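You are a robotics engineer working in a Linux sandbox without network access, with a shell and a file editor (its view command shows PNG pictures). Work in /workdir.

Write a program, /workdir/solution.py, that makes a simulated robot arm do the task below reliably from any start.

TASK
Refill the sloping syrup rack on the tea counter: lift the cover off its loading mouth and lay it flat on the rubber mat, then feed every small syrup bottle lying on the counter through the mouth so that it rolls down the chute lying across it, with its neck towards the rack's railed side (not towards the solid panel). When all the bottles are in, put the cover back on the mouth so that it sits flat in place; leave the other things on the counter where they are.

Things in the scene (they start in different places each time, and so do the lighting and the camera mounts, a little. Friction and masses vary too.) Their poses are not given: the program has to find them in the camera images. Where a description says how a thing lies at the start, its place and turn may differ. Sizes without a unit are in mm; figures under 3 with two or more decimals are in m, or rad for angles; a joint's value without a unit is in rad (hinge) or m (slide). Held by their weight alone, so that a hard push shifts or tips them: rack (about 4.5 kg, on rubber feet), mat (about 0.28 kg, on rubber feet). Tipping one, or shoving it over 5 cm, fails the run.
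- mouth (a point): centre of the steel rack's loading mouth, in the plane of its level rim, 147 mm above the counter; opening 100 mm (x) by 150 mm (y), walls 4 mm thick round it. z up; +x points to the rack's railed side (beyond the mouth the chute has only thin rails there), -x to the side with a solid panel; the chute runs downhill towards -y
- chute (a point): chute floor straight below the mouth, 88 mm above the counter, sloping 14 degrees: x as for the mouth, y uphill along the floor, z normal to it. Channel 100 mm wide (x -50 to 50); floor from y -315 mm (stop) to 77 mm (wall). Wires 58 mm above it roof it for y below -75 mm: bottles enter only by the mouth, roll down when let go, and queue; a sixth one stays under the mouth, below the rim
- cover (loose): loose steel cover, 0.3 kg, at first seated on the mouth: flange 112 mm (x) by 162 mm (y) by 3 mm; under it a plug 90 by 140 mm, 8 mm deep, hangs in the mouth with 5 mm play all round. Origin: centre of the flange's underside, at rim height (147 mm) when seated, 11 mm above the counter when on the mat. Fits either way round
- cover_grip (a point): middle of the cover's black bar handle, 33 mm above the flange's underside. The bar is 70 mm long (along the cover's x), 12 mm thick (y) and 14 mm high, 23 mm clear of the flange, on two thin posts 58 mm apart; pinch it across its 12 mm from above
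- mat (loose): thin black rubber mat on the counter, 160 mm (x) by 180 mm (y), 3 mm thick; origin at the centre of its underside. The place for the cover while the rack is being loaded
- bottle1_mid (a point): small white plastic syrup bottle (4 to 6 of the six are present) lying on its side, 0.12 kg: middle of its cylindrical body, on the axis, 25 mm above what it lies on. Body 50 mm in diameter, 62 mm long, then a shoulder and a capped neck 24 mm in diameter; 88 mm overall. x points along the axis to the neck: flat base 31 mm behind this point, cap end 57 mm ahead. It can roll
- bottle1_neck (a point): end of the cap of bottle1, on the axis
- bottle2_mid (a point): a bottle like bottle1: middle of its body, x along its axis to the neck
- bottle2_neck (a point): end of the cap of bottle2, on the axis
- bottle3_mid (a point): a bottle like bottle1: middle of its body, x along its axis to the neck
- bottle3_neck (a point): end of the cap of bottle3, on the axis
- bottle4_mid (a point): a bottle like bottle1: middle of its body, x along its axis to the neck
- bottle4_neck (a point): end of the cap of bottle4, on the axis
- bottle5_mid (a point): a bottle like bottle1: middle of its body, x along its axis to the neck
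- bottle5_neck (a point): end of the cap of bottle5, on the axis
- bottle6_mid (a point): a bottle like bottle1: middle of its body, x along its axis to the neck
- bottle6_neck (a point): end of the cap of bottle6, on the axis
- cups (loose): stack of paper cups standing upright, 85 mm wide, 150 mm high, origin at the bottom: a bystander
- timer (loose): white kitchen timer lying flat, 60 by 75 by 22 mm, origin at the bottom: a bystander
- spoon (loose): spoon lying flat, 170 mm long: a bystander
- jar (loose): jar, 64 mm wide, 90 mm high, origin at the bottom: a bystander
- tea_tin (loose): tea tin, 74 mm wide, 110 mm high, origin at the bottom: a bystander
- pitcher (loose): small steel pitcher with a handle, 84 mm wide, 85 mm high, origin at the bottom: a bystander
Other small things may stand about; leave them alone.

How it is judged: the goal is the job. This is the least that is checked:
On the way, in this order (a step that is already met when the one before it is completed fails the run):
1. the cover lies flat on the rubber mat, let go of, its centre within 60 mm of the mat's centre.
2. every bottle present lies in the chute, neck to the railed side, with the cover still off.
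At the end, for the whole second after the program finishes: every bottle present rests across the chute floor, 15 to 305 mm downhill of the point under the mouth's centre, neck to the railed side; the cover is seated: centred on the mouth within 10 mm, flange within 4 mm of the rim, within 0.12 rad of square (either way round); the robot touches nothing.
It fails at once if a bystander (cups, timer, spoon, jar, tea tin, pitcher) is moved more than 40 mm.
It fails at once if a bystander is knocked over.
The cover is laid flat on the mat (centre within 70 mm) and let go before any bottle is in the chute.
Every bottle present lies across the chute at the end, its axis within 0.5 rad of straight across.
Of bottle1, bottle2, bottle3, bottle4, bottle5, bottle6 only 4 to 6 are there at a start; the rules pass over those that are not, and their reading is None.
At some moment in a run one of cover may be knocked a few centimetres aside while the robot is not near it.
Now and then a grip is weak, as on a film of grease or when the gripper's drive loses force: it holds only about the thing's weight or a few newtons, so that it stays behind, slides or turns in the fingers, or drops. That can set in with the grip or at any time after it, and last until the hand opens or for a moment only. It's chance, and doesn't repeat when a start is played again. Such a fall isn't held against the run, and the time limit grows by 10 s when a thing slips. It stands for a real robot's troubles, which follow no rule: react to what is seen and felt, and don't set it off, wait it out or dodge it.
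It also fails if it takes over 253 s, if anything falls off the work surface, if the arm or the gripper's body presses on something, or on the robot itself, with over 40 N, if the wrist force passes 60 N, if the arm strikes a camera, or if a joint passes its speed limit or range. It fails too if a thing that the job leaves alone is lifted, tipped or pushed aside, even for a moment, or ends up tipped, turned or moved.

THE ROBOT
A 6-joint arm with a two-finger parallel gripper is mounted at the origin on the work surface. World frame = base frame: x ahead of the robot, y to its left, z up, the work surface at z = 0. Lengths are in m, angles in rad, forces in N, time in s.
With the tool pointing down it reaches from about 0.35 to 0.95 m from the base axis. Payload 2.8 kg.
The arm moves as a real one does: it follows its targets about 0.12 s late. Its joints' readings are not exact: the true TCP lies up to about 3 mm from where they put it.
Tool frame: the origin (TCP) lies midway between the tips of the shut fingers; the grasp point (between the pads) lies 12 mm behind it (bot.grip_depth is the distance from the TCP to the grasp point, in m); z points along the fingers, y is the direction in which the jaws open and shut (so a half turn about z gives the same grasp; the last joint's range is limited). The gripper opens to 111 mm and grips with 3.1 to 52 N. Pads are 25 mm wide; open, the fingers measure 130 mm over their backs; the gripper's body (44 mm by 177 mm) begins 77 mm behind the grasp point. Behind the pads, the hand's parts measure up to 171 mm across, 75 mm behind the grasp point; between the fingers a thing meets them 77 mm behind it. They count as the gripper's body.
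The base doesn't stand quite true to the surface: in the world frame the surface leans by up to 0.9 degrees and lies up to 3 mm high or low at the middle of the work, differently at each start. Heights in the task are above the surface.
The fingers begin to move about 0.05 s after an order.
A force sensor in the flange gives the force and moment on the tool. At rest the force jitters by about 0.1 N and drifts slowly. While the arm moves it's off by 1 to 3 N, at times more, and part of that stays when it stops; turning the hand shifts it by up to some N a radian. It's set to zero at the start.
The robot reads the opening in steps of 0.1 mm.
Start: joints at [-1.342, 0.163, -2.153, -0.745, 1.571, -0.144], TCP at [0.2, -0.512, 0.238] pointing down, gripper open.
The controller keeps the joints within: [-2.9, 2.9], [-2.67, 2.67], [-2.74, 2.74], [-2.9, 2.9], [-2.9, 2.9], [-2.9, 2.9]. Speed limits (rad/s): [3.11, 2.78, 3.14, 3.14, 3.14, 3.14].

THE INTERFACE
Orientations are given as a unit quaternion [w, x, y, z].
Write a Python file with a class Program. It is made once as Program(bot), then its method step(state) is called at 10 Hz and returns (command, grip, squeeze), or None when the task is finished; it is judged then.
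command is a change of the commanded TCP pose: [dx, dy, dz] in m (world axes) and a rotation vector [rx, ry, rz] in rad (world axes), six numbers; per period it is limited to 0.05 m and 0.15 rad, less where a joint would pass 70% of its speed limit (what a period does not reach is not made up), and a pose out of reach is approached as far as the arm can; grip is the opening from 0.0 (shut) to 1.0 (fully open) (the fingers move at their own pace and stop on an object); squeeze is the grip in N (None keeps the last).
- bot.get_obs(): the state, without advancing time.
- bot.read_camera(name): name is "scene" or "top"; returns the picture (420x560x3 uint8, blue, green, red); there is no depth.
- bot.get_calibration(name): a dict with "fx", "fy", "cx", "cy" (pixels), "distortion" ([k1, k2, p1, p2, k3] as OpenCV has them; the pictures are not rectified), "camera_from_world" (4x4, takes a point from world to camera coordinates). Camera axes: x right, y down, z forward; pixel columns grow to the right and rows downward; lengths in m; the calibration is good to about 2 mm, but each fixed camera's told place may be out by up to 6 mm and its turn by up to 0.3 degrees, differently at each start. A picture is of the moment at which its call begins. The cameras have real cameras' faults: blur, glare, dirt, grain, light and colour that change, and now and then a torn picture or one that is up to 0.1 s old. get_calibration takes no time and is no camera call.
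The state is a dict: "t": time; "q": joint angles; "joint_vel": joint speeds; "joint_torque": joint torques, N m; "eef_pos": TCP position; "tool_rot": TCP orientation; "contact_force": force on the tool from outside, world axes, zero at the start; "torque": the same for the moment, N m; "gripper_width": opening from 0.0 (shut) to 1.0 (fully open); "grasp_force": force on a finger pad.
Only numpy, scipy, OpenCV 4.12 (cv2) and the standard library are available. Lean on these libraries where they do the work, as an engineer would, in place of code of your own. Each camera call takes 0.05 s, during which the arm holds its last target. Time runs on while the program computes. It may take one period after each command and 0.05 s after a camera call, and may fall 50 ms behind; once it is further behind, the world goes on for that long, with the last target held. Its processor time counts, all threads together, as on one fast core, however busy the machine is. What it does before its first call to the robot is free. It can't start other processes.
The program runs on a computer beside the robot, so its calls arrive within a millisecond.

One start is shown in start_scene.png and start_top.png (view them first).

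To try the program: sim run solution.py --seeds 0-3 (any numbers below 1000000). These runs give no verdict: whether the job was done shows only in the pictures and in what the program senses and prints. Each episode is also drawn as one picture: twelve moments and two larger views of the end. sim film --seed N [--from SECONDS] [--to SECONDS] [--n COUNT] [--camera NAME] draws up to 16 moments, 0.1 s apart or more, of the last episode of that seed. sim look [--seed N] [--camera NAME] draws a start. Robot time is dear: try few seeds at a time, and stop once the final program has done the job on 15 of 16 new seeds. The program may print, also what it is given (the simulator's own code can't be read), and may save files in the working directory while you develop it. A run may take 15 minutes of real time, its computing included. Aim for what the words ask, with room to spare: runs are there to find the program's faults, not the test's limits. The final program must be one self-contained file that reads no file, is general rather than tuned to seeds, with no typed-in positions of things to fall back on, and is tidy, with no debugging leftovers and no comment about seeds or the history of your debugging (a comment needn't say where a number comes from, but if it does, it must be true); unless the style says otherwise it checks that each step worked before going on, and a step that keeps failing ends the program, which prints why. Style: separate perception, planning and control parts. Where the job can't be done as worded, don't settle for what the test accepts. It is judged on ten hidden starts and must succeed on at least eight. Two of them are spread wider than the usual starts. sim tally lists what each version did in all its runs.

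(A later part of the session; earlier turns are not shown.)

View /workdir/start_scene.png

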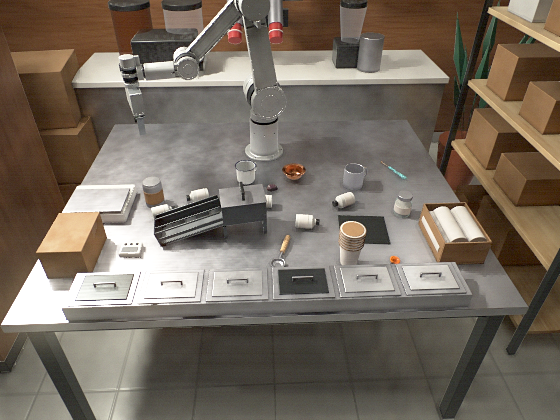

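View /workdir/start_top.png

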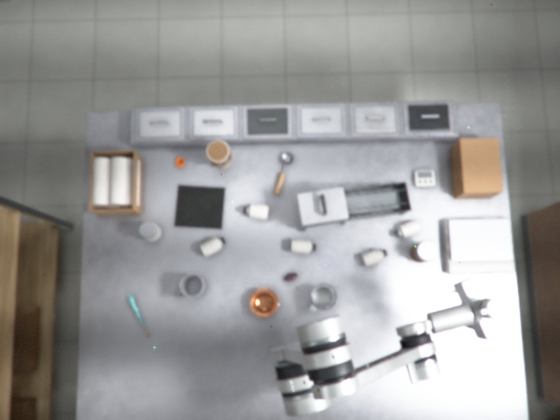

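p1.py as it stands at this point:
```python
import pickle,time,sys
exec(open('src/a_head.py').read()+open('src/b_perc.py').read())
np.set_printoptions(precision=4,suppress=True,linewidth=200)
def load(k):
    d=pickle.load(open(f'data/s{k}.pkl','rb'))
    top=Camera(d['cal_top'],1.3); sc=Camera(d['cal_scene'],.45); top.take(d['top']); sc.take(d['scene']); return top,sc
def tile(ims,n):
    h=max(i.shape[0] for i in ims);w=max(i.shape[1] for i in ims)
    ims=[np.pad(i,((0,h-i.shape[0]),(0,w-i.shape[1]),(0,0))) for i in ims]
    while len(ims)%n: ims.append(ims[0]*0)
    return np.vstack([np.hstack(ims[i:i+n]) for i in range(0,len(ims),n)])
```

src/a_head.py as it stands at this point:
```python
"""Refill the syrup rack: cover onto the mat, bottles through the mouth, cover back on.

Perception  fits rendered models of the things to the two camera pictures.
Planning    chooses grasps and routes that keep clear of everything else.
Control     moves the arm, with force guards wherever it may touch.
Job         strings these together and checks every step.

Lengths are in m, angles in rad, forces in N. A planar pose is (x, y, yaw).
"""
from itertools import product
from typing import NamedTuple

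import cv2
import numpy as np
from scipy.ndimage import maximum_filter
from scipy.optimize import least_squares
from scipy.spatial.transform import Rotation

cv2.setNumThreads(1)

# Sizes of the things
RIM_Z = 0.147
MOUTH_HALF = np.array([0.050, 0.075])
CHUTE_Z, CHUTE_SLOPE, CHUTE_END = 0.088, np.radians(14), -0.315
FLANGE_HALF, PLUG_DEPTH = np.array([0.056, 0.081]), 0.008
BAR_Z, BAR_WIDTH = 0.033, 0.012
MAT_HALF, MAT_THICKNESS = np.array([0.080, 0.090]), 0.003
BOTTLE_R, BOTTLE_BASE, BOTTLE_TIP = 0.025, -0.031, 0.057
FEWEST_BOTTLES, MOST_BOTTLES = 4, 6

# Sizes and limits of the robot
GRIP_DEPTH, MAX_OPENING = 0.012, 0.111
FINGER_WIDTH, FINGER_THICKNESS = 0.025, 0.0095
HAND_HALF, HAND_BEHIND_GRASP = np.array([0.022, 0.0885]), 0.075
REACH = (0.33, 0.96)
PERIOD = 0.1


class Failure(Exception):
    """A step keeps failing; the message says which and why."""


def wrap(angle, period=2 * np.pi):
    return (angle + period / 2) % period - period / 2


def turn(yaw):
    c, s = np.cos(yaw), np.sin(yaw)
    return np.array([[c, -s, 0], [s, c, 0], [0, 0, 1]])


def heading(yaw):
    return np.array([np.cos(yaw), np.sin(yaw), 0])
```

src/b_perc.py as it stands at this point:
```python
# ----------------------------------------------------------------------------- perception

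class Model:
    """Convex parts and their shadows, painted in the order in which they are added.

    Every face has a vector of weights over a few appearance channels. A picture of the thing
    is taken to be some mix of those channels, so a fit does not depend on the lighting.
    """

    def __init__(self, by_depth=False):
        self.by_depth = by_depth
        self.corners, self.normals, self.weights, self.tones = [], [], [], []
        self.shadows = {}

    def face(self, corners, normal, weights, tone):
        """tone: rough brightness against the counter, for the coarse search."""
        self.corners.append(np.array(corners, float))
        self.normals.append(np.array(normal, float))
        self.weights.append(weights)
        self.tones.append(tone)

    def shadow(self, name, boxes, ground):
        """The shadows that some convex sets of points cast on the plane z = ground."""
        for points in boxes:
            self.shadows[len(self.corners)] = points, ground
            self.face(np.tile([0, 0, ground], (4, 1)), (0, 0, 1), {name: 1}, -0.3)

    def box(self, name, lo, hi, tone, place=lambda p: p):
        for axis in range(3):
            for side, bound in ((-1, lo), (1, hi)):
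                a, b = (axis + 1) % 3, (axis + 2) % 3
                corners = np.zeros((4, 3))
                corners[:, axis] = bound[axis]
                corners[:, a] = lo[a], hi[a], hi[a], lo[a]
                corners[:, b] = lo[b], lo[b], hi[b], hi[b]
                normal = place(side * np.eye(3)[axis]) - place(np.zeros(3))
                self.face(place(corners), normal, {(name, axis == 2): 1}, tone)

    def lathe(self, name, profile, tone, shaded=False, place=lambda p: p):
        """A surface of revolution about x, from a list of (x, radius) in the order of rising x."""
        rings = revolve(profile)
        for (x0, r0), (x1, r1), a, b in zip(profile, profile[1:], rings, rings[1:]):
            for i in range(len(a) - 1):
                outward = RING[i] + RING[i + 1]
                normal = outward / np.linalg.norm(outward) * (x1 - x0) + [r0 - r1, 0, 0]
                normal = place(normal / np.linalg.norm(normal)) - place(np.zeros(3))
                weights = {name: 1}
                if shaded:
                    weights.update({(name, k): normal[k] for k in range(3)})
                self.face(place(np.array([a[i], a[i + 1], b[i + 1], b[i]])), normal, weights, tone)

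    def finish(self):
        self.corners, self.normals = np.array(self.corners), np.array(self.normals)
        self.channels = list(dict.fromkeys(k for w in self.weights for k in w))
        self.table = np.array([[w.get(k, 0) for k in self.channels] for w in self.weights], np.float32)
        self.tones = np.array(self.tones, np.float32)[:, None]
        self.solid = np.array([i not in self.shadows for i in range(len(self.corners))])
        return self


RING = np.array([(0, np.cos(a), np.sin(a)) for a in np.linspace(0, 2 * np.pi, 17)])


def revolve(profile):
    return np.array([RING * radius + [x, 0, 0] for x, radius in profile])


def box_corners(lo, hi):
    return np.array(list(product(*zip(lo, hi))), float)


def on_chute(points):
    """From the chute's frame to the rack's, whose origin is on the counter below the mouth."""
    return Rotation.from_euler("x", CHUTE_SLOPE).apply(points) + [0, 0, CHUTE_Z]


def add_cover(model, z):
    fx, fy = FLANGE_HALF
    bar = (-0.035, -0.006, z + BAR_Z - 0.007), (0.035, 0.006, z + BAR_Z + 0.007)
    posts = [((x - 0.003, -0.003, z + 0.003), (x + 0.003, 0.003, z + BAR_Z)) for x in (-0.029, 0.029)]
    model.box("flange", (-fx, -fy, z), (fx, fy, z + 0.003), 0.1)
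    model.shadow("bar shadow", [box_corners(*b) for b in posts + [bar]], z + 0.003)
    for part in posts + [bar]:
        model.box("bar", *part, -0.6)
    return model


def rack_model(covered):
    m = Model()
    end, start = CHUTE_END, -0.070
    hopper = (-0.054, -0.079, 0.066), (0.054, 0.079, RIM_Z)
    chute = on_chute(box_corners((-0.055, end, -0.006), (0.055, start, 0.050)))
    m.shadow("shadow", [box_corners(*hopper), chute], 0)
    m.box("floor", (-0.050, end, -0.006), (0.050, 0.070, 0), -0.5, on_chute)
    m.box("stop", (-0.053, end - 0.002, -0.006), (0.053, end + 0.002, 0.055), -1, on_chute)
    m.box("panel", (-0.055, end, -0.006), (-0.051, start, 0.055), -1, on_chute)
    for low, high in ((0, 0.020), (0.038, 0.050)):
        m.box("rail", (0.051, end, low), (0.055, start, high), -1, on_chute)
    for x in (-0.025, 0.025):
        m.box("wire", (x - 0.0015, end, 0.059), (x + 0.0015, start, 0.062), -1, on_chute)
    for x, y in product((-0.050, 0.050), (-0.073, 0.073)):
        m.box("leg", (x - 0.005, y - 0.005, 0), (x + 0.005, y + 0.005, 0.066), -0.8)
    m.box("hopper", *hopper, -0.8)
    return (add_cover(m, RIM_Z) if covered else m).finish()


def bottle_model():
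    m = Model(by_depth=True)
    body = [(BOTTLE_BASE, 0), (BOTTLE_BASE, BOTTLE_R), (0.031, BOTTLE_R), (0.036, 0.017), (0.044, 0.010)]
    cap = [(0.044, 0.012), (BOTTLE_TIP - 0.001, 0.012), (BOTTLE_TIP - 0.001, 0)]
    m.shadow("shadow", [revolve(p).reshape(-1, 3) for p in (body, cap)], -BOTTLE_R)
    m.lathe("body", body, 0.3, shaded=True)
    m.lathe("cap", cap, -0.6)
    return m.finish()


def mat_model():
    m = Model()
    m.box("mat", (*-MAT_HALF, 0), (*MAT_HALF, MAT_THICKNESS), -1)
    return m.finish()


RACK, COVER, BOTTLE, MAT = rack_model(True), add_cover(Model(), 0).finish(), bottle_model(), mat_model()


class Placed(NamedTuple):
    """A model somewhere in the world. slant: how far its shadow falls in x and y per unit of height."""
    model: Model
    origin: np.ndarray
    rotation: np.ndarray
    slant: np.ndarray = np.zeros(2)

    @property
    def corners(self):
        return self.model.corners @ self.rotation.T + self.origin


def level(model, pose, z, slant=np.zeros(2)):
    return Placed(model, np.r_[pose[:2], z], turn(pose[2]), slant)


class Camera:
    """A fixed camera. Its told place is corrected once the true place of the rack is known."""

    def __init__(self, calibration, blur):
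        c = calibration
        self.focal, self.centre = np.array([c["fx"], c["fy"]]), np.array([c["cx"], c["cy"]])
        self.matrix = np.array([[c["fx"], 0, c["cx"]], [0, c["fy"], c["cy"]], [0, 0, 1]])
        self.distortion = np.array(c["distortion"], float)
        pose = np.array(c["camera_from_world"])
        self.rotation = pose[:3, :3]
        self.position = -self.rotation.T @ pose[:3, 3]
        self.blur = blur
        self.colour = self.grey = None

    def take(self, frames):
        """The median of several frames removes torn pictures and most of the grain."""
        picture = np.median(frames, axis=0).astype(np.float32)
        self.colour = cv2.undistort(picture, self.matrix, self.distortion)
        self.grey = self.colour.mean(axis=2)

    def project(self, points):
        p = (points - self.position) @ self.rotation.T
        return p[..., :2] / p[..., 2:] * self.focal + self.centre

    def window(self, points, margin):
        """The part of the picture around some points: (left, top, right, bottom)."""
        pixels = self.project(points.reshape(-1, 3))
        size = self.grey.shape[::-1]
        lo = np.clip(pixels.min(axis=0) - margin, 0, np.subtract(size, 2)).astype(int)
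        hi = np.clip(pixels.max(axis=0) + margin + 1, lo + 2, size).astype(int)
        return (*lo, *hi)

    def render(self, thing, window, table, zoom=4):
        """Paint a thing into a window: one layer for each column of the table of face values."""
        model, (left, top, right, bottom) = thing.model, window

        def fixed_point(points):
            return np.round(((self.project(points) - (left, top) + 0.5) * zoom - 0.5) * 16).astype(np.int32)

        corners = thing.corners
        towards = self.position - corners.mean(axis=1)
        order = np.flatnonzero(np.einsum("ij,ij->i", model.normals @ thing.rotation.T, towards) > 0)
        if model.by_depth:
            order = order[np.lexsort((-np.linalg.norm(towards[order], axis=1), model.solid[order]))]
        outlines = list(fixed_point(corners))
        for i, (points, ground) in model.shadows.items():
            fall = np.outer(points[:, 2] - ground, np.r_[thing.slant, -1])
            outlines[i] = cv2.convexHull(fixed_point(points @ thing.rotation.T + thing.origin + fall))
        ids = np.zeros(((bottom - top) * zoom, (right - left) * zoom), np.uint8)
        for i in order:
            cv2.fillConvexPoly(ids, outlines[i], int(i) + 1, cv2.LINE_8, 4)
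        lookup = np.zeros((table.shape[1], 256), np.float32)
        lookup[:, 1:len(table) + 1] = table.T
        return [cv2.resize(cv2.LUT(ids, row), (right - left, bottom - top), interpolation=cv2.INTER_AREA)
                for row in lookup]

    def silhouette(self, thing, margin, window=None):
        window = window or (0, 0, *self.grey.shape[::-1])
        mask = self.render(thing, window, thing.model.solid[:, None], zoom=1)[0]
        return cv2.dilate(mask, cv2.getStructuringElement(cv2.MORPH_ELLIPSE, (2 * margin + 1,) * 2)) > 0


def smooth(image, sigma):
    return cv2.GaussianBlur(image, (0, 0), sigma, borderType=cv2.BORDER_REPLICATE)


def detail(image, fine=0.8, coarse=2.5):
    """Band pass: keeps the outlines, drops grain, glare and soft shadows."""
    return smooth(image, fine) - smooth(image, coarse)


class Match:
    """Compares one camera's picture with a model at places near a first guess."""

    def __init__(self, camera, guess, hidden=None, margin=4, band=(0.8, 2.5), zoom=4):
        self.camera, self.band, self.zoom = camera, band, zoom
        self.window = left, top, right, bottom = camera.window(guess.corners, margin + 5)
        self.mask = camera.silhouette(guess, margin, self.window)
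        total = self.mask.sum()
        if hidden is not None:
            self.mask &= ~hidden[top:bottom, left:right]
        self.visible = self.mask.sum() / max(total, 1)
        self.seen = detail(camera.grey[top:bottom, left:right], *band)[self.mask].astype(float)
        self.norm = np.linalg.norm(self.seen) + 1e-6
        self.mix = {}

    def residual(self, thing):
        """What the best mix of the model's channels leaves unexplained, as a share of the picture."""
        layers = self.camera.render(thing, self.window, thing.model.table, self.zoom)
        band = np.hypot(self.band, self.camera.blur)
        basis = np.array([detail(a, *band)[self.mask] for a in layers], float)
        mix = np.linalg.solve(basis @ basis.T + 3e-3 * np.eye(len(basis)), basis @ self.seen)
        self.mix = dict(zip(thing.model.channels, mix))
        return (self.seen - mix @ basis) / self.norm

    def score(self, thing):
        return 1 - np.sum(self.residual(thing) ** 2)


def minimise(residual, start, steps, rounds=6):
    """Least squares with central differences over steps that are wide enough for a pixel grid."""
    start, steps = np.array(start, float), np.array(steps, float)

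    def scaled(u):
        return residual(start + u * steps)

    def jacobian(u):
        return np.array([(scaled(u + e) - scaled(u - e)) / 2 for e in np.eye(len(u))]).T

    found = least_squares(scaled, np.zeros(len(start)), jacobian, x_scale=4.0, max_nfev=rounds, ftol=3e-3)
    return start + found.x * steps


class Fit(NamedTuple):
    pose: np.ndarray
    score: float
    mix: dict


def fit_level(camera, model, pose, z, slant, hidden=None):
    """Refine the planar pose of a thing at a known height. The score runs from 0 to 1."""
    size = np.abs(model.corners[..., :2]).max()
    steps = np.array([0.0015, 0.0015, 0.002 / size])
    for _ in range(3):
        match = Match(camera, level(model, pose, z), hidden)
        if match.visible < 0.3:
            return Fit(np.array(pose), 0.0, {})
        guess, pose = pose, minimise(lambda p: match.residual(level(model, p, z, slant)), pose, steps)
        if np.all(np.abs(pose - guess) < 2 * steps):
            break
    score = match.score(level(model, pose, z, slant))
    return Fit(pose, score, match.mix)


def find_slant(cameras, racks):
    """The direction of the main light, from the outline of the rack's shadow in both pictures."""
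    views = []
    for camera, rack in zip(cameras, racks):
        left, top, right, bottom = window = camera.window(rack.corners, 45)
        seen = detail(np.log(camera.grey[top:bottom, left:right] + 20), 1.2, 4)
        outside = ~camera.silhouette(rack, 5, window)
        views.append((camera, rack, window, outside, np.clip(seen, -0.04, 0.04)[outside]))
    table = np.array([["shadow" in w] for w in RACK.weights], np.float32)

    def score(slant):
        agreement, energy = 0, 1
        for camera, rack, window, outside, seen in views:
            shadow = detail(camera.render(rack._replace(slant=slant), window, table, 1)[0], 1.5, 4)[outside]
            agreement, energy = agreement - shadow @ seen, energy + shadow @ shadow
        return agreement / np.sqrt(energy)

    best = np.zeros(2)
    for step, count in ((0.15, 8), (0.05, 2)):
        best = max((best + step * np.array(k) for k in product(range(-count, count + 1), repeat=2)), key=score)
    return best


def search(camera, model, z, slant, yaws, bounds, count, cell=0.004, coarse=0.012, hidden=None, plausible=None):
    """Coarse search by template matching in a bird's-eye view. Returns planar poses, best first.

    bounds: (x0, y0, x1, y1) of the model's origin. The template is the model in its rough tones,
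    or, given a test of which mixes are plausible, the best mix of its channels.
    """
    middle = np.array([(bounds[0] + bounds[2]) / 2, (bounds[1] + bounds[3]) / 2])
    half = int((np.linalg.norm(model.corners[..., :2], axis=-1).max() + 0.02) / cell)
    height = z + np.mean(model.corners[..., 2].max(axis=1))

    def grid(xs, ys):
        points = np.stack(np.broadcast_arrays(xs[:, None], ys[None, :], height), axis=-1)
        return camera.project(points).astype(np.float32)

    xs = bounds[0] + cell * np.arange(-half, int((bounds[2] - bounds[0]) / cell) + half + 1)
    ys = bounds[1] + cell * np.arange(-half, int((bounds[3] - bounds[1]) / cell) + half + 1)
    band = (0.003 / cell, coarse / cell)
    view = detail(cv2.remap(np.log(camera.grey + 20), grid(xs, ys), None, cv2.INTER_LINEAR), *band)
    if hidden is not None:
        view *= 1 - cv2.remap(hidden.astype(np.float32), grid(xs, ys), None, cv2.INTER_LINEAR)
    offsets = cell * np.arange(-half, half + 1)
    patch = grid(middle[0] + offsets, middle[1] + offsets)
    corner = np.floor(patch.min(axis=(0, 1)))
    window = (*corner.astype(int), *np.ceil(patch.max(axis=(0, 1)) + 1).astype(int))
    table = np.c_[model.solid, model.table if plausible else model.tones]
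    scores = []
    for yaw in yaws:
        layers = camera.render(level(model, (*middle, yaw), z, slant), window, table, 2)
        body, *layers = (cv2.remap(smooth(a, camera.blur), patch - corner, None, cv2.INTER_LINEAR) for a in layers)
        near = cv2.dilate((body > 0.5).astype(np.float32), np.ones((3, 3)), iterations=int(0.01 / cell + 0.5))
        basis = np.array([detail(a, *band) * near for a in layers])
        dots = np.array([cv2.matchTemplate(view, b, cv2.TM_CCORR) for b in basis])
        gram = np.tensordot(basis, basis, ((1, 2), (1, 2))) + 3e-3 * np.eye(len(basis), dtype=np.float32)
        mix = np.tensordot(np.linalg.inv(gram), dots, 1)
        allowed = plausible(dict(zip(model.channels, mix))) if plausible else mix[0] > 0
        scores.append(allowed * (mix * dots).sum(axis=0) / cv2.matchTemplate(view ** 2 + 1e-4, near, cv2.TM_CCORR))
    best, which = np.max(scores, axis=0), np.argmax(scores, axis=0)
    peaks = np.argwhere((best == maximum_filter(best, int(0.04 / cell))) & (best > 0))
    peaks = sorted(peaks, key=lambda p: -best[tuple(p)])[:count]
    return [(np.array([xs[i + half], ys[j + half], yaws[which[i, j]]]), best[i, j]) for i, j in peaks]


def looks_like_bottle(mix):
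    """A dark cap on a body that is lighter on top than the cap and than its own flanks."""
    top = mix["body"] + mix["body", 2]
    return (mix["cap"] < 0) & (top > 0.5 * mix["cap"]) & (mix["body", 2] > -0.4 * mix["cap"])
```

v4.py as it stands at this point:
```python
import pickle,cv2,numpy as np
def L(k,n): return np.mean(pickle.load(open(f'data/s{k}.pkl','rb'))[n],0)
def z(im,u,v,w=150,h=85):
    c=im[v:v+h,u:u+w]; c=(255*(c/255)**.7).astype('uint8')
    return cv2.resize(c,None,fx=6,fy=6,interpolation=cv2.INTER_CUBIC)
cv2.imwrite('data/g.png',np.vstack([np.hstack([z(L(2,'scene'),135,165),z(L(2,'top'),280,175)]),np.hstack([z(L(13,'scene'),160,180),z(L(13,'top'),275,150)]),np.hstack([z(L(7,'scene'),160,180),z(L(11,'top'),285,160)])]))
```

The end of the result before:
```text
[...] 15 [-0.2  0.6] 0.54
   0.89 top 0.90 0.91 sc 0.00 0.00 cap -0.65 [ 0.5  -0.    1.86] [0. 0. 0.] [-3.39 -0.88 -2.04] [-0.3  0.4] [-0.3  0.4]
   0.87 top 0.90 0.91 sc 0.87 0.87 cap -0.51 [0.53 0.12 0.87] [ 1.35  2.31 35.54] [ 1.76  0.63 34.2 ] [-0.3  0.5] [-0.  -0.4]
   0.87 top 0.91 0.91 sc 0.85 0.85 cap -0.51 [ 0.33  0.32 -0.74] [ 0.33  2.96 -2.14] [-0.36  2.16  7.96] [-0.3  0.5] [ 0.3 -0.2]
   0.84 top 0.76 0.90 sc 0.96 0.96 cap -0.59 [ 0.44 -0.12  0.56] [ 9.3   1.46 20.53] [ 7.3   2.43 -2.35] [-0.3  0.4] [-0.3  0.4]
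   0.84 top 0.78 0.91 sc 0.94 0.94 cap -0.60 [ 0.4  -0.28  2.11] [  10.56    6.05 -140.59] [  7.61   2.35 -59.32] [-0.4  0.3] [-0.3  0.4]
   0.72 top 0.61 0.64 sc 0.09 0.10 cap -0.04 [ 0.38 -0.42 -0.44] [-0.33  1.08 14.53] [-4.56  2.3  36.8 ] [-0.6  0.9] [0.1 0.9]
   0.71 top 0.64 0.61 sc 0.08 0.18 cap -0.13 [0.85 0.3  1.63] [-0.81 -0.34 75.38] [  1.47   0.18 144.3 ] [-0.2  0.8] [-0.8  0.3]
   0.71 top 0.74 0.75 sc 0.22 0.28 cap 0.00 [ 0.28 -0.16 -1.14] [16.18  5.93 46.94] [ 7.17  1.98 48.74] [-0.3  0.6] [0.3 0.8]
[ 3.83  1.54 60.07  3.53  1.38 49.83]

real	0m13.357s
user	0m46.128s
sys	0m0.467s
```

```bash
cd /workdir; cat > src/a_head.py <<'E'
"""Refill the syrup rack: cover onto the mat, bottles through the mouth, cover back on.

Perception  fits rendered models of the things to the two camera pictures.
Planning    chooses grasps and routes that keep clear of everything else.
Control     moves the arm, slowly and with a force guard wherever it may touch.
Job         strings these together and checks every step.

The cameras' told poses are too coarse for the play in the mouth, so the robot measures the
open mouth by touch and corrects the cameras to agree with it.

Lengths are in m, angles in rad, forces in N. A planar pose is (x, y, yaw).
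"""
from copy import copy
from itertools import product
from typing import NamedTuple

import cv2
import numpy as np
from scipy.ndimage import map_coordinates, maximum_filter
from scipy.optimize import least_squares
from scipy.spatial.transform import Rotation

cv2.setNumThreads(1)

# The things
RIM_Z, WALL = 0.147, 0.004
MOUTH_HALF = np.array([0.050, 0.075])
CHUTE_Z, CHUTE_SLOPE, CHUTE_END = 0.088, np.radians(14), -0.315
FLANGE_HALF, FLANGE_THICKNESS, PLUG_DEPTH = np.array([0.056, 0.081]), 0.003, 0.008
BAR_Z, BAR_WIDTH = 0.033, 0.012
MAT_HALF, MAT_THICKNESS = np.array([0.080, 0.090]), 0.003
BOTTLE_R, BOTTLE_BASE, BOTTLE_TIP = 0.025, -0.031, 0.057
BOTTLE_CENTRE = (BOTTLE_BASE + BOTTLE_TIP) / 2
FEWEST_BOTTLES, MOST_BOTTLES = 4, 6

# The robot
PERIOD = 0.1
GRIP_DEPTH, MAX_OPENING = 0.012, 0.111
FINGER_WIDTH, FINGER_THICKNESS = 0.025, 0.0095
BODY_HALF, BODY_BEHIND_TCP, SENSOR_BEHIND_TCP = np.array([0.022, 0.0885]), 0.087, 0.20
SHOULDER_Z, SIDE_OFFSET, UPPER_ARM, FOREARM, WRIST_LINK, TOOL_LENGTH = 0.2974, 0.0791, 0.4162, 0.3506, 0.2192, 0.2319
WORK_AREA = (0.2, -0.62, 0.88, 0.62)  # x0, y0, x1, y1: where things are looked for

UP = np.array([0.0, 0.0, 1.0])


class Failure(Exception):
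    """A step keeps failing; the message says which and why."""


def wrap(angle, period=2 * np.pi):
    return (angle + period / 2) % period - period / 2


def turn(yaw):
    c, s = np.cos(yaw), np.sin(yaw)
    return np.array([[c, -s, 0], [s, c, 0], [0, 0, 1]])


def heading(yaw):
    return np.array([np.cos(yaw), np.sin(yaw), 0])


def apart(a, b):
    return np.hypot(a[0] - b[0], a[1] - b[1])


E
python3 - <<'E'
s=open('/workdir/src/b_perc.py').read()
s=s.replace('''RACK, COVER, BOTTLE, MAT = rack_model(True), add_cover(Model(), 0).finish(), bottle_model(), mat_model()
''','''def tan_model(profile):
    """The tan part of an upright round thing, from a list of (z, radius)."""
    m = Model()
    m.lathe("tan", profile, 1, place=lambda p: np.roll(p, -1, axis=-1))
    return m.finish()


RACK, COVER, BOTTLE, MAT = rack_model(), add_cover(Model(), 0).finish(), bottle_model(), mat_model()
TIN_LABEL, CUPS_TOP = tan_model([(0.020, 0.037), (0.072, 0.037)]), tan_model([(0.142, 0.036), (0.142, 0)])
''').replace("def rack_model(covered):","def rack_model():").replace("(add_cover(m, RIM_Z) if covered else m).finish()","add_cover(m, RIM_Z).finish()")
s=s.replace('''        """The median of several frames removes torn pictures and most of the grain."""
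        picture = np.median(frames, axis=0).astype(np.float32)
''','''        """A trimmed mean of several frames removes torn pictures and most of the grain."""
        frames = np.array(frames, np.float32)
        picture = (frames.sum(axis=0) - frames.max(axis=0) - frames.min(axis=0)) / (len(frames) - 2)
''')
s=s.replace('''    def project(self, points):''','''    def in_warmth(self):
        """The same view, with tan things bright and grey things dark."""
        view = copy(self)
        warmth = (self.colour[..., 2] - self.colour[..., 0]) / (self.grey + 20)
        view.grey = 100 + 100 * np.clip(warmth, -0.2, 0.8)
        return view

    def project(self, points):''')
s=s.replace("[(np.array([xs[i + half], ys[j + half], yaws[which[i, j]]]), best[i, j]) for i, j in peaks]","[np.array([xs[i + half], ys[j + half], yaws[which[i, j]]]) for i, j in peaks]")
s+='''SLANTS = [reach * heading(a)[:2] for reach in (0.45, 0.9) for a in np.arange(8) * np.pi / 4]


def fit_bottle(camera, pose, z, slant, hidden=None):
    """Like fit_level, but the shadow is fitted too, as different lights rule in different places.

    The score is 0 for a thing without a dark cap.
    """
    match = Match(camera, level(BOTTLE, pose, z), hidden, margin=5)
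    if match.visible < 0.6:
        return None

    def shadow_score(s):
        return match.score(level(BOTTLE, pose, z, s)) - (match.mix["shadow"] > 0)

    slant = max([slant, *SLANTS], key=shadow_score)
    p = minimise(lambda p: np.r_[match.residual(level(BOTTLE, p[:3], z, p[3:])), 0.1 * (p[3:] - slant)],
                 np.r_[pose, slant], (0.0015, 0.0015, 0.035, 0.08, 0.08))
    score = match.score(level(BOTTLE, p[:3], z, p[3:]))
    left, top, right, bottom = match.window
    darkness = -match.mix["cap"] / np.median(camera.grey[top:bottom, left:right])
    return Fit(p[:3], score * np.clip(darkness / 0.18, 0, 1), match.mix)


class Counter:
    """The plane of the counter, estimated from the places where the robot has felt its height."""

    def __init__(self, middle):
        self.middle = np.array(middle[:2])
        self.rows, self.values = list(np.diag([1 / 0.004, 1 / 0.009, 1 / 0.009])), [0, 0, 0]
        self.plane = np.zeros(3)

    def add(self, place, z, sigma):
        self.rows.append(np.r_[1, place[:2] - self.middle] / sigma)
        self.values.append(z / sigma)
        self.plane = np.linalg.lstsq(np.array(self.rows), np.array(self.values), rcond=None)[0]

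    def z(self, place):
        return self.plane[0] + (np.asarray(place)[..., :2] - self.middle) @ self.plane[1:]


class Cover(NamedTuple):
    pose: np.ndarray
    z: float  # of the flange's underside
    tilt: float
    bar: np.ndarray


class Vision:
    """What the cameras show. Apart from look(), every method works on the last pictures."""

    CLUTTER_CELL = 0.004

    def __init__(self, bot):
        self.bot = bot
        self.top = Camera(bot.get_calibration("top"), blur=1.3)
        self.scene = Camera(bot.get_calibration("scene"), blur=0.45)
        self.slant = np.zeros(2)
        self.rack = self.counter = None
        self.first_views = []

    def look(self):
        self.top.take([self.bot.read_camera("top") for _ in range(5)])
        self.scene.take([self.bot.read_camera("scene") for _ in range(4)])

    def find_rack(self):
        """Finds the covered rack and brings the two cameras to agree on it. False if it is not seen."""
        yaws = np.arange(-np.pi, np.pi, 0.1)
        guesses = search(self.top, RACK, 0, self.slant, yaws, WORK_AREA, 1, cell=0.008, coarse=0.03)
        if not guesses:
            return False
        above = fit_level(self.top, RACK, guesses[0], 0, self.slant).pose
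        match = Match(self.scene, level(RACK, above, 0), margin=8, zoom=1)
        front = max((above + (dx, dy, 0) for dx in np.linspace(-0.03, 0.03, 7) for dy in (-0.01, 0, 0.01)),
                    key=lambda p: match.score(level(RACK, p, 0)))
        front = fit_level(self.scene, RACK, front, 0, self.slant).pose
        self.slant = find_slant((self.top, self.scene), (level(RACK, above, 0), level(RACK, front, 0)))
        fit = fit_level(self.top, RACK, above, 0, self.slant)
        if fit.score < 0.5:
            return False
        self.first_views = [(copy(self.top), fit.pose), (copy(self.scene), front)]
        rack = fit.pose + (front - fit.pose) * (0.15, 0.5, 0)
        self.counter = Counter(rack)
        self.set_rack(rack)
        return True

    def set_rack(self, rack):
        """Takes this as the rack's true pose, and shifts each camera so that it sees the rack there."""
        self.rack = rack
        z = self.counter.z(rack)
        for camera, (view, pose) in zip((self.top, self.scene), self.first_views):
            seen = fit_level(view, RACK, pose, z, self.slant).pose
            camera.position = view.position + np.r_[(rack - seen)[:2], 0]

    def placed_rack(self):
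        return level(RACK, self.rack, self.counter.z(self.rack))

    def find_mat(self):
        yaws = np.arange(-np.pi / 2, np.pi / 2, 0.1)
        hidden = self.top.silhouette(self.placed_rack(), 0)
        guesses = search(self.top, MAT, 0, self.slant, yaws, WORK_AREA, 2, 0.008, 0.03, hidden)
        fits = [fit_level(self.top, MAT, g + (0, 0, yaw), 0, self.slant) for g in guesses for yaw in (0, np.pi / 2)]
        best = max(fits, key=lambda f: f.score, default=None)
        return best.pose if best and best.score > 0.6 else None

    def find_tall_things(self):
        """The two bystanders that reach higher than the hand's body: (x, y, radius, height) each."""
        found = []
        for camera, model, size in ((self.top, CUPS_TOP, (0.044, 0.150)), (self.scene, TIN_LABEL, (0.043, 0.110))):
            view = camera.in_warmth()
            fits = [fit_level(view, model, guess, 0, self.slant)
                    for guess in search(view, model, 0, self.slant, [0.0], WORK_AREA, 5, 0.006, 0.024)]
            best = max(fits, key=lambda f: f.score * (f.mix.get("tan", 0) > 12), default=None)
            if best and best.score > 0.5:
                found.append((*best.pose[:2], *size))
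        return found

    def find_clutter(self, known):
        """A map over the work area of the distance to the nearest outline that no known thing explains."""
        x0, y0, x1, y1 = WORK_AREA
        edges = sum(np.hypot(*np.gradient(smooth(np.log(self.top.colour[..., c] + 20), 1.0))) for c in range(3)) / 3
        outline = edges > 0.028
        for thing, margin in known:
            outline &= ~self.top.silhouette(thing, margin)
        xs, ys = np.arange(x0, x1, self.CLUTTER_CELL), np.arange(y0, y1, self.CLUTTER_CELL)
        points = np.stack(np.broadcast_arrays(xs[:, None], ys[None, :], 0.03), axis=-1)
        taken = cv2.remap(outline.astype(np.uint8), self.top.project(points).astype(np.float32), None,
                          cv2.INTER_NEAREST)
        taken = cv2.morphologyEx(taken, cv2.MORPH_OPEN, np.ones((2, 2)))
        taken = cv2.morphologyEx(taken, cv2.MORPH_CLOSE, cv2.getStructuringElement(cv2.MORPH_ELLIPSE, (9, 9)))
        return cv2.distanceTransform(1 - taken, cv2.DIST_L2, 5) * self.CLUTTER_CELL

    def bottle_at(self, guess, hidden, either_way):
        """Fits a bottle on the counter near a guess. The scene camera has a say where it sees it."""
        z = self.counter.z(guess) + BOTTLE_R
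        starts = [guess, guess + np.r_[0.008 * heading(guess[2])[:2], np.pi]] if either_way else [guess]
        options = []
        for start in starts:
            above = fit_bottle(self.top, start, z, self.slant)
            if above and apart(above.pose, start) > 0.003:
                above = fit_bottle(self.top, above.pose, z, self.slant)
            if above and above.score > 0.6:
                front = fit_bottle(self.scene, above.pose, z, self.slant, hidden) if either_way else None
                options.append(above._replace(score=above.score + (0.2 * (front.score - 0.6) if front else 0)))
        best = max(options, key=lambda f: f.score, default=None)
        return best if best and best.score > 0.77 else None

    def track_bottles(self, poses):
        """Fresh poses of those bottles that still lie where they lay."""
        fits = [self.bottle_at(pose, None, False) for pose in poses]
        return [f.pose for f, pose in zip(fits, poses) if f and apart(f.pose, pose) < 0.008]

    def find_bottles(self, known):
        """The known bottles and any further ones on the counter."""
        rack = self.placed_rack()
        behind_rack = self.scene.silhouette(rack, 2)
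        bottles = list(known)
        yaws = np.arange(-np.pi, np.pi, np.pi / 12)
        for guess in search(self.top, BOTTLE, BOTTLE_R, self.slant, yaws, WORK_AREA, 12,
                            hidden=self.top.silhouette(rack, 0), plausible=looks_like_bottle):
            local = rack.rotation.T @ (np.r_[guess[:2], 0] - rack.origin)
            in_rack = abs(local[0]) < 0.068 and CHUTE_END - 0.015 < local[1] < 0.09
            if not in_rack and all(apart(guess, b) > 0.042 for b in bottles):
                fit = self.bottle_at(guess, behind_rack, True)
                if fit and all(apart(fit.pose, b) > 0.042 for b in bottles):
                    bottles.append(fit.pose)
        return bottles

    def find_cover(self, near, radius):
        """Looks for the cover on the counter and on the rack, within a radius of a place."""
        bounds = (near[0] - radius, near[1] - radius, near[0] + radius, near[1] + radius)
        yaws = np.arange(-np.pi / 2, np.pi / 2, 0.13)
        heights = [self.counter.z(near) + MAT_THICKNESS + PLUG_DEPTH]
        if apart(near, self.rack) < radius + 0.1:
            heights.append(self.counter.z(self.rack) + RIM_Z)
        options = []
        for z in heights:
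            for guess in search(self.top, COVER, z, self.slant, yaws, bounds, 3, plausible=looks_like_cover):
                above = fit_level(self.top, COVER, guess, z, self.slant)
                if above.score > 0.25 and looks_like_cover(above.mix):
                    options.append(self.fit_cover(above.pose, z))
        score, cover = max(options, key=lambda o: o[0], default=(0, None))
        self.last = options
        return cover if score > 0.4 else None

    def fit_cover(self, pose, z):
        """Fits the cover's place, height and tilt in both pictures at once."""
        def placed(p):
            return Placed(COVER, p[:3], Rotation.from_rotvec([p[3], p[4], 0]).as_matrix() @ turn(p[5]), self.slant)

        p = np.r_[pose[:2], z, 0, 0, pose[2]]
        for _ in range(2):
            matches = [Match(camera, placed(p)) for camera in (self.top, self.scene)]
            p = minimise(lambda p: np.concatenate([m.residual(placed(p)) for m in matches] + [0.5 * p[3:5]]),
                         p, (0.0015, 0.0015, 0.002, 0.03, 0.03, 0.025))
        cover = placed(p)
        score = np.mean([m.score(cover) * looks_like_cover(m.mix) for m in matches])
        return score, Cover(p[[0, 1, 5]], p[2], np.hypot(p[3], p[4]), cover.origin + BAR_Z * cover.rotation[:, 2])


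'''
s=s.replace('''SLANTS = [''','''def looks_like_cover(mix):
    """A dark bar on a lighter plate."""
    return (mix["bar"] < mix["flange", True]) & (mix["bar"] < 0.5 * mix["flange", True])


SLANTS = [''')
s=s.replace('''    def box(self, name, lo, hi, tone, place=lambda p: p):
''','''    def box(self, name, lo, hi, tone, place=lambda p: p, plain=False):
        """Its top has a channel of its own unless the box is plain."""
''').replace("{(name, axis == 2): 1}","{name if plain else (name, axis == 2): 1}").replace('model.box("bar", *part, -0.6)','model.box("bar", *part, -0.6, plain=True)')
open('/workdir/src/b_perc.py','w').write(s)
E
cat > p6.py <<'E'
from p1 import *
from multiprocessing import Pool
class Bot:
    def __init__(s,f,pre=''): s.d=pickle.load(open(f,'rb')); s.i=0; s.pre=pre
    def get_calibration(s,n): return s.d['cal_'+n]
    def read_camera(s,n): s.i+=1; return s.d[s.pre+n][s.i%5]
def one(k):
    v=Vision(Bot(f'data/s{k}.pkl')); T=[time.time()]
    v.look(); T.append(time.time()); assert v.find_rack(); T.append(time.time()); m=v.find_mat(); tall=v.find_tall_things(); T.append(time.time())
    B=v.find_bottles([]); T.append(time.time()); B2=v.track_bottles(B); T.append(time.time()); c=v.find_cover(v.rack,.05); T.append(time.time())
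    cl=v.find_clutter([(v.placed_rack(),5),(level(MAT,m,0),5)]+[(level(BOTTLE,b,.025),6) for b in B]); T.append(time.time())
    xs,ys=np.arange(.2,.88,.004),np.arange(-.62,.62,.004)
    im=cv2.resize(v.top.colour.astype('uint8'),None,fx=2,fy=2,interpolation=cv2.INTER_CUBIC)
    P=lambda p:tuple((v.top.project(np.array(p))*2+.5).astype(int))
    for i,j in np.argwhere(cl==0): u=P([xs[i],ys[j],.03]); im[u[1],u[0]]=(255,255,0)
    for b in B: cv2.line(im,P([*b[:2],.025]),P(np.r_[b[:2],.025]+heading(b[2])*.057),(0,0,255),2)
    for x,y,r,h in tall: cv2.circle(im,P([x,y,h]),int(r*1160),(0,255,0))
    cv2.circle(im,P([*m[:2],0]),4,(0,255,0))
    return f'{k} {len(B)} {len(B2)} {len(tall)} {np.diff(T).round(2)} {[round(o[0],2) for o in v.last]} '+(f'{c.pose-v.rack} {c.z:.3f} {c.tilt:.3f}' if c else 'none'),im[280:680,260:920]
if __name__=='__main__':
  r=Pool(4).map(one,range(int(sys.argv[1]),int(sys.argv[2])))
  for a,_ in r: print(a)
  cv2.imwrite('data/g.png',tile([b for _,b in r][:15],3))
E
time OMP_NUM_THREADS=1 python3 p6.py 0 16
```

View /workdir/data/g.png

```text
0 4 4 2 [0.16 4.18 0.94 5.37 0.58 1.7  0.07] [np.float64(0.29), np.float64(0.59)] [-0.0004  0.0009  0.017 ] 0.147 0.065
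1 6 6 2 [0.11 3.13 0.63 5.1  0.49 1.81 0.04] [np.float64(0.25), np.float64(0.21), np.float64(0.45)] [-0.0024  0.0005 -0.014 ] 0.144 0.051
2 5 5 2 [0.07 3.48 0.41 6.71 0.36 1.47 0.07] [np.float64(0.2), np.float64(0.44)] [-0.0017  0.0006 -0.0023] 0.149 0.033
3 4 4 2 [0.2  2.88 0.38 6.82 0.44 0.97 0.03] [np.float64(0.37), np.float64(0.7)] [-0.0004  0.0005 -0.0021] 0.146 0.030
4 4 4 2 [0.08 3.28 0.44 6.73 0.49 2.19 0.15] [np.float64(0.34), np.float64(0.18), np.float64(0.2), np.float64(0.62)] [-0.0015  0.0006 -0.0095] 0.146 0.066
5 6 6 2 [0.12 4.11 0.83 6.8  0.48 1.54 0.03] [np.float64(0.35), np.float64(0.22), np.float64(0.22), np.float64(0.65)] [-0.0027  0.0008  0.0052] 0.147 0.055
6 6 6 2 [0.13 3.43 0.73 6.33 0.92 1.94 0.03] [np.float64(0.29), np.float64(0.19), np.float64(0.25), np.float64(0.47)] [-0.0055 -0.0001  0.0208] 0.146 0.067
7 4 4 2 [0.11 2.23 0.63 5.45 0.38 1.12 0.03] [np.float64(0.3), np.float64(0.7)] [-0.0003  0.0002 -0.0026] 0.147 0.056
8 6 6 2 [0.14 3.17 0.35 5.04 0.38 0.77 0.03] [np.float64(0.35), np.float64(0.75)] [-0.      0.0002  0.0021] 0.145 0.040
9 5 5 2 [0.05 4.39 0.7  4.58 1.31 1.44 0.04] [np.float64(0.29), np.float64(0.57)] [-0.0029  0.001   0.0129] 0.148 0.037
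10 4 4 2 [0.03 2.69 0.5  5.2  0.24 1.7  0.04] [np.float64(0.33), np.float64(0.28), np.float64(0.23), np.float64(0.52), np.float64(0.18)] [-0.0013 -0.0002  0.0192] 0.146 0.049
11 5 5 2 [0.05 3.18 0.76 5.24 0.52 0.88 0.04] [np.float64(0.34), np.float64(0.75)] [-0.0006  0.0007 -0.0057] 0.147 0.028
12 5 5 2 [0.05 3.36 0.36 8.95 0.55 2.01 0.09] [np.float64(0.29), np.float64(0.28), np.float64(0.57)] [-0.0024  0.0001 -0.0126] 0.150 0.046
13 5 4 2 [0.08 1.98 0.38 4.8  0.7  1.8  0.06] [np.float64(0.3), np.float64(0.19), np.float64(0.61)] [-0.0009  0.0001  0.0072] 0.145 0.037
14 5 5 2 [0.08 3.99 0.51 5.97 0.59 1.76 0.05] [np.float64(0.26), np.float64(0.23), np.float64(0.6)] [-0.0027  0.0012 -0.0177] 0.147 0.032
15 5 5 2 [0.05 4.04 0.55 6.61 0.4  1.42 0.04] [np.float64(0.33), np.float64(0.63), np.float64(0.0)] [-0.0016  0.0006 -0.0105] 0.146 0.054

real	0m53.967s
user	2m4.709s
sys	0m0.644s
```

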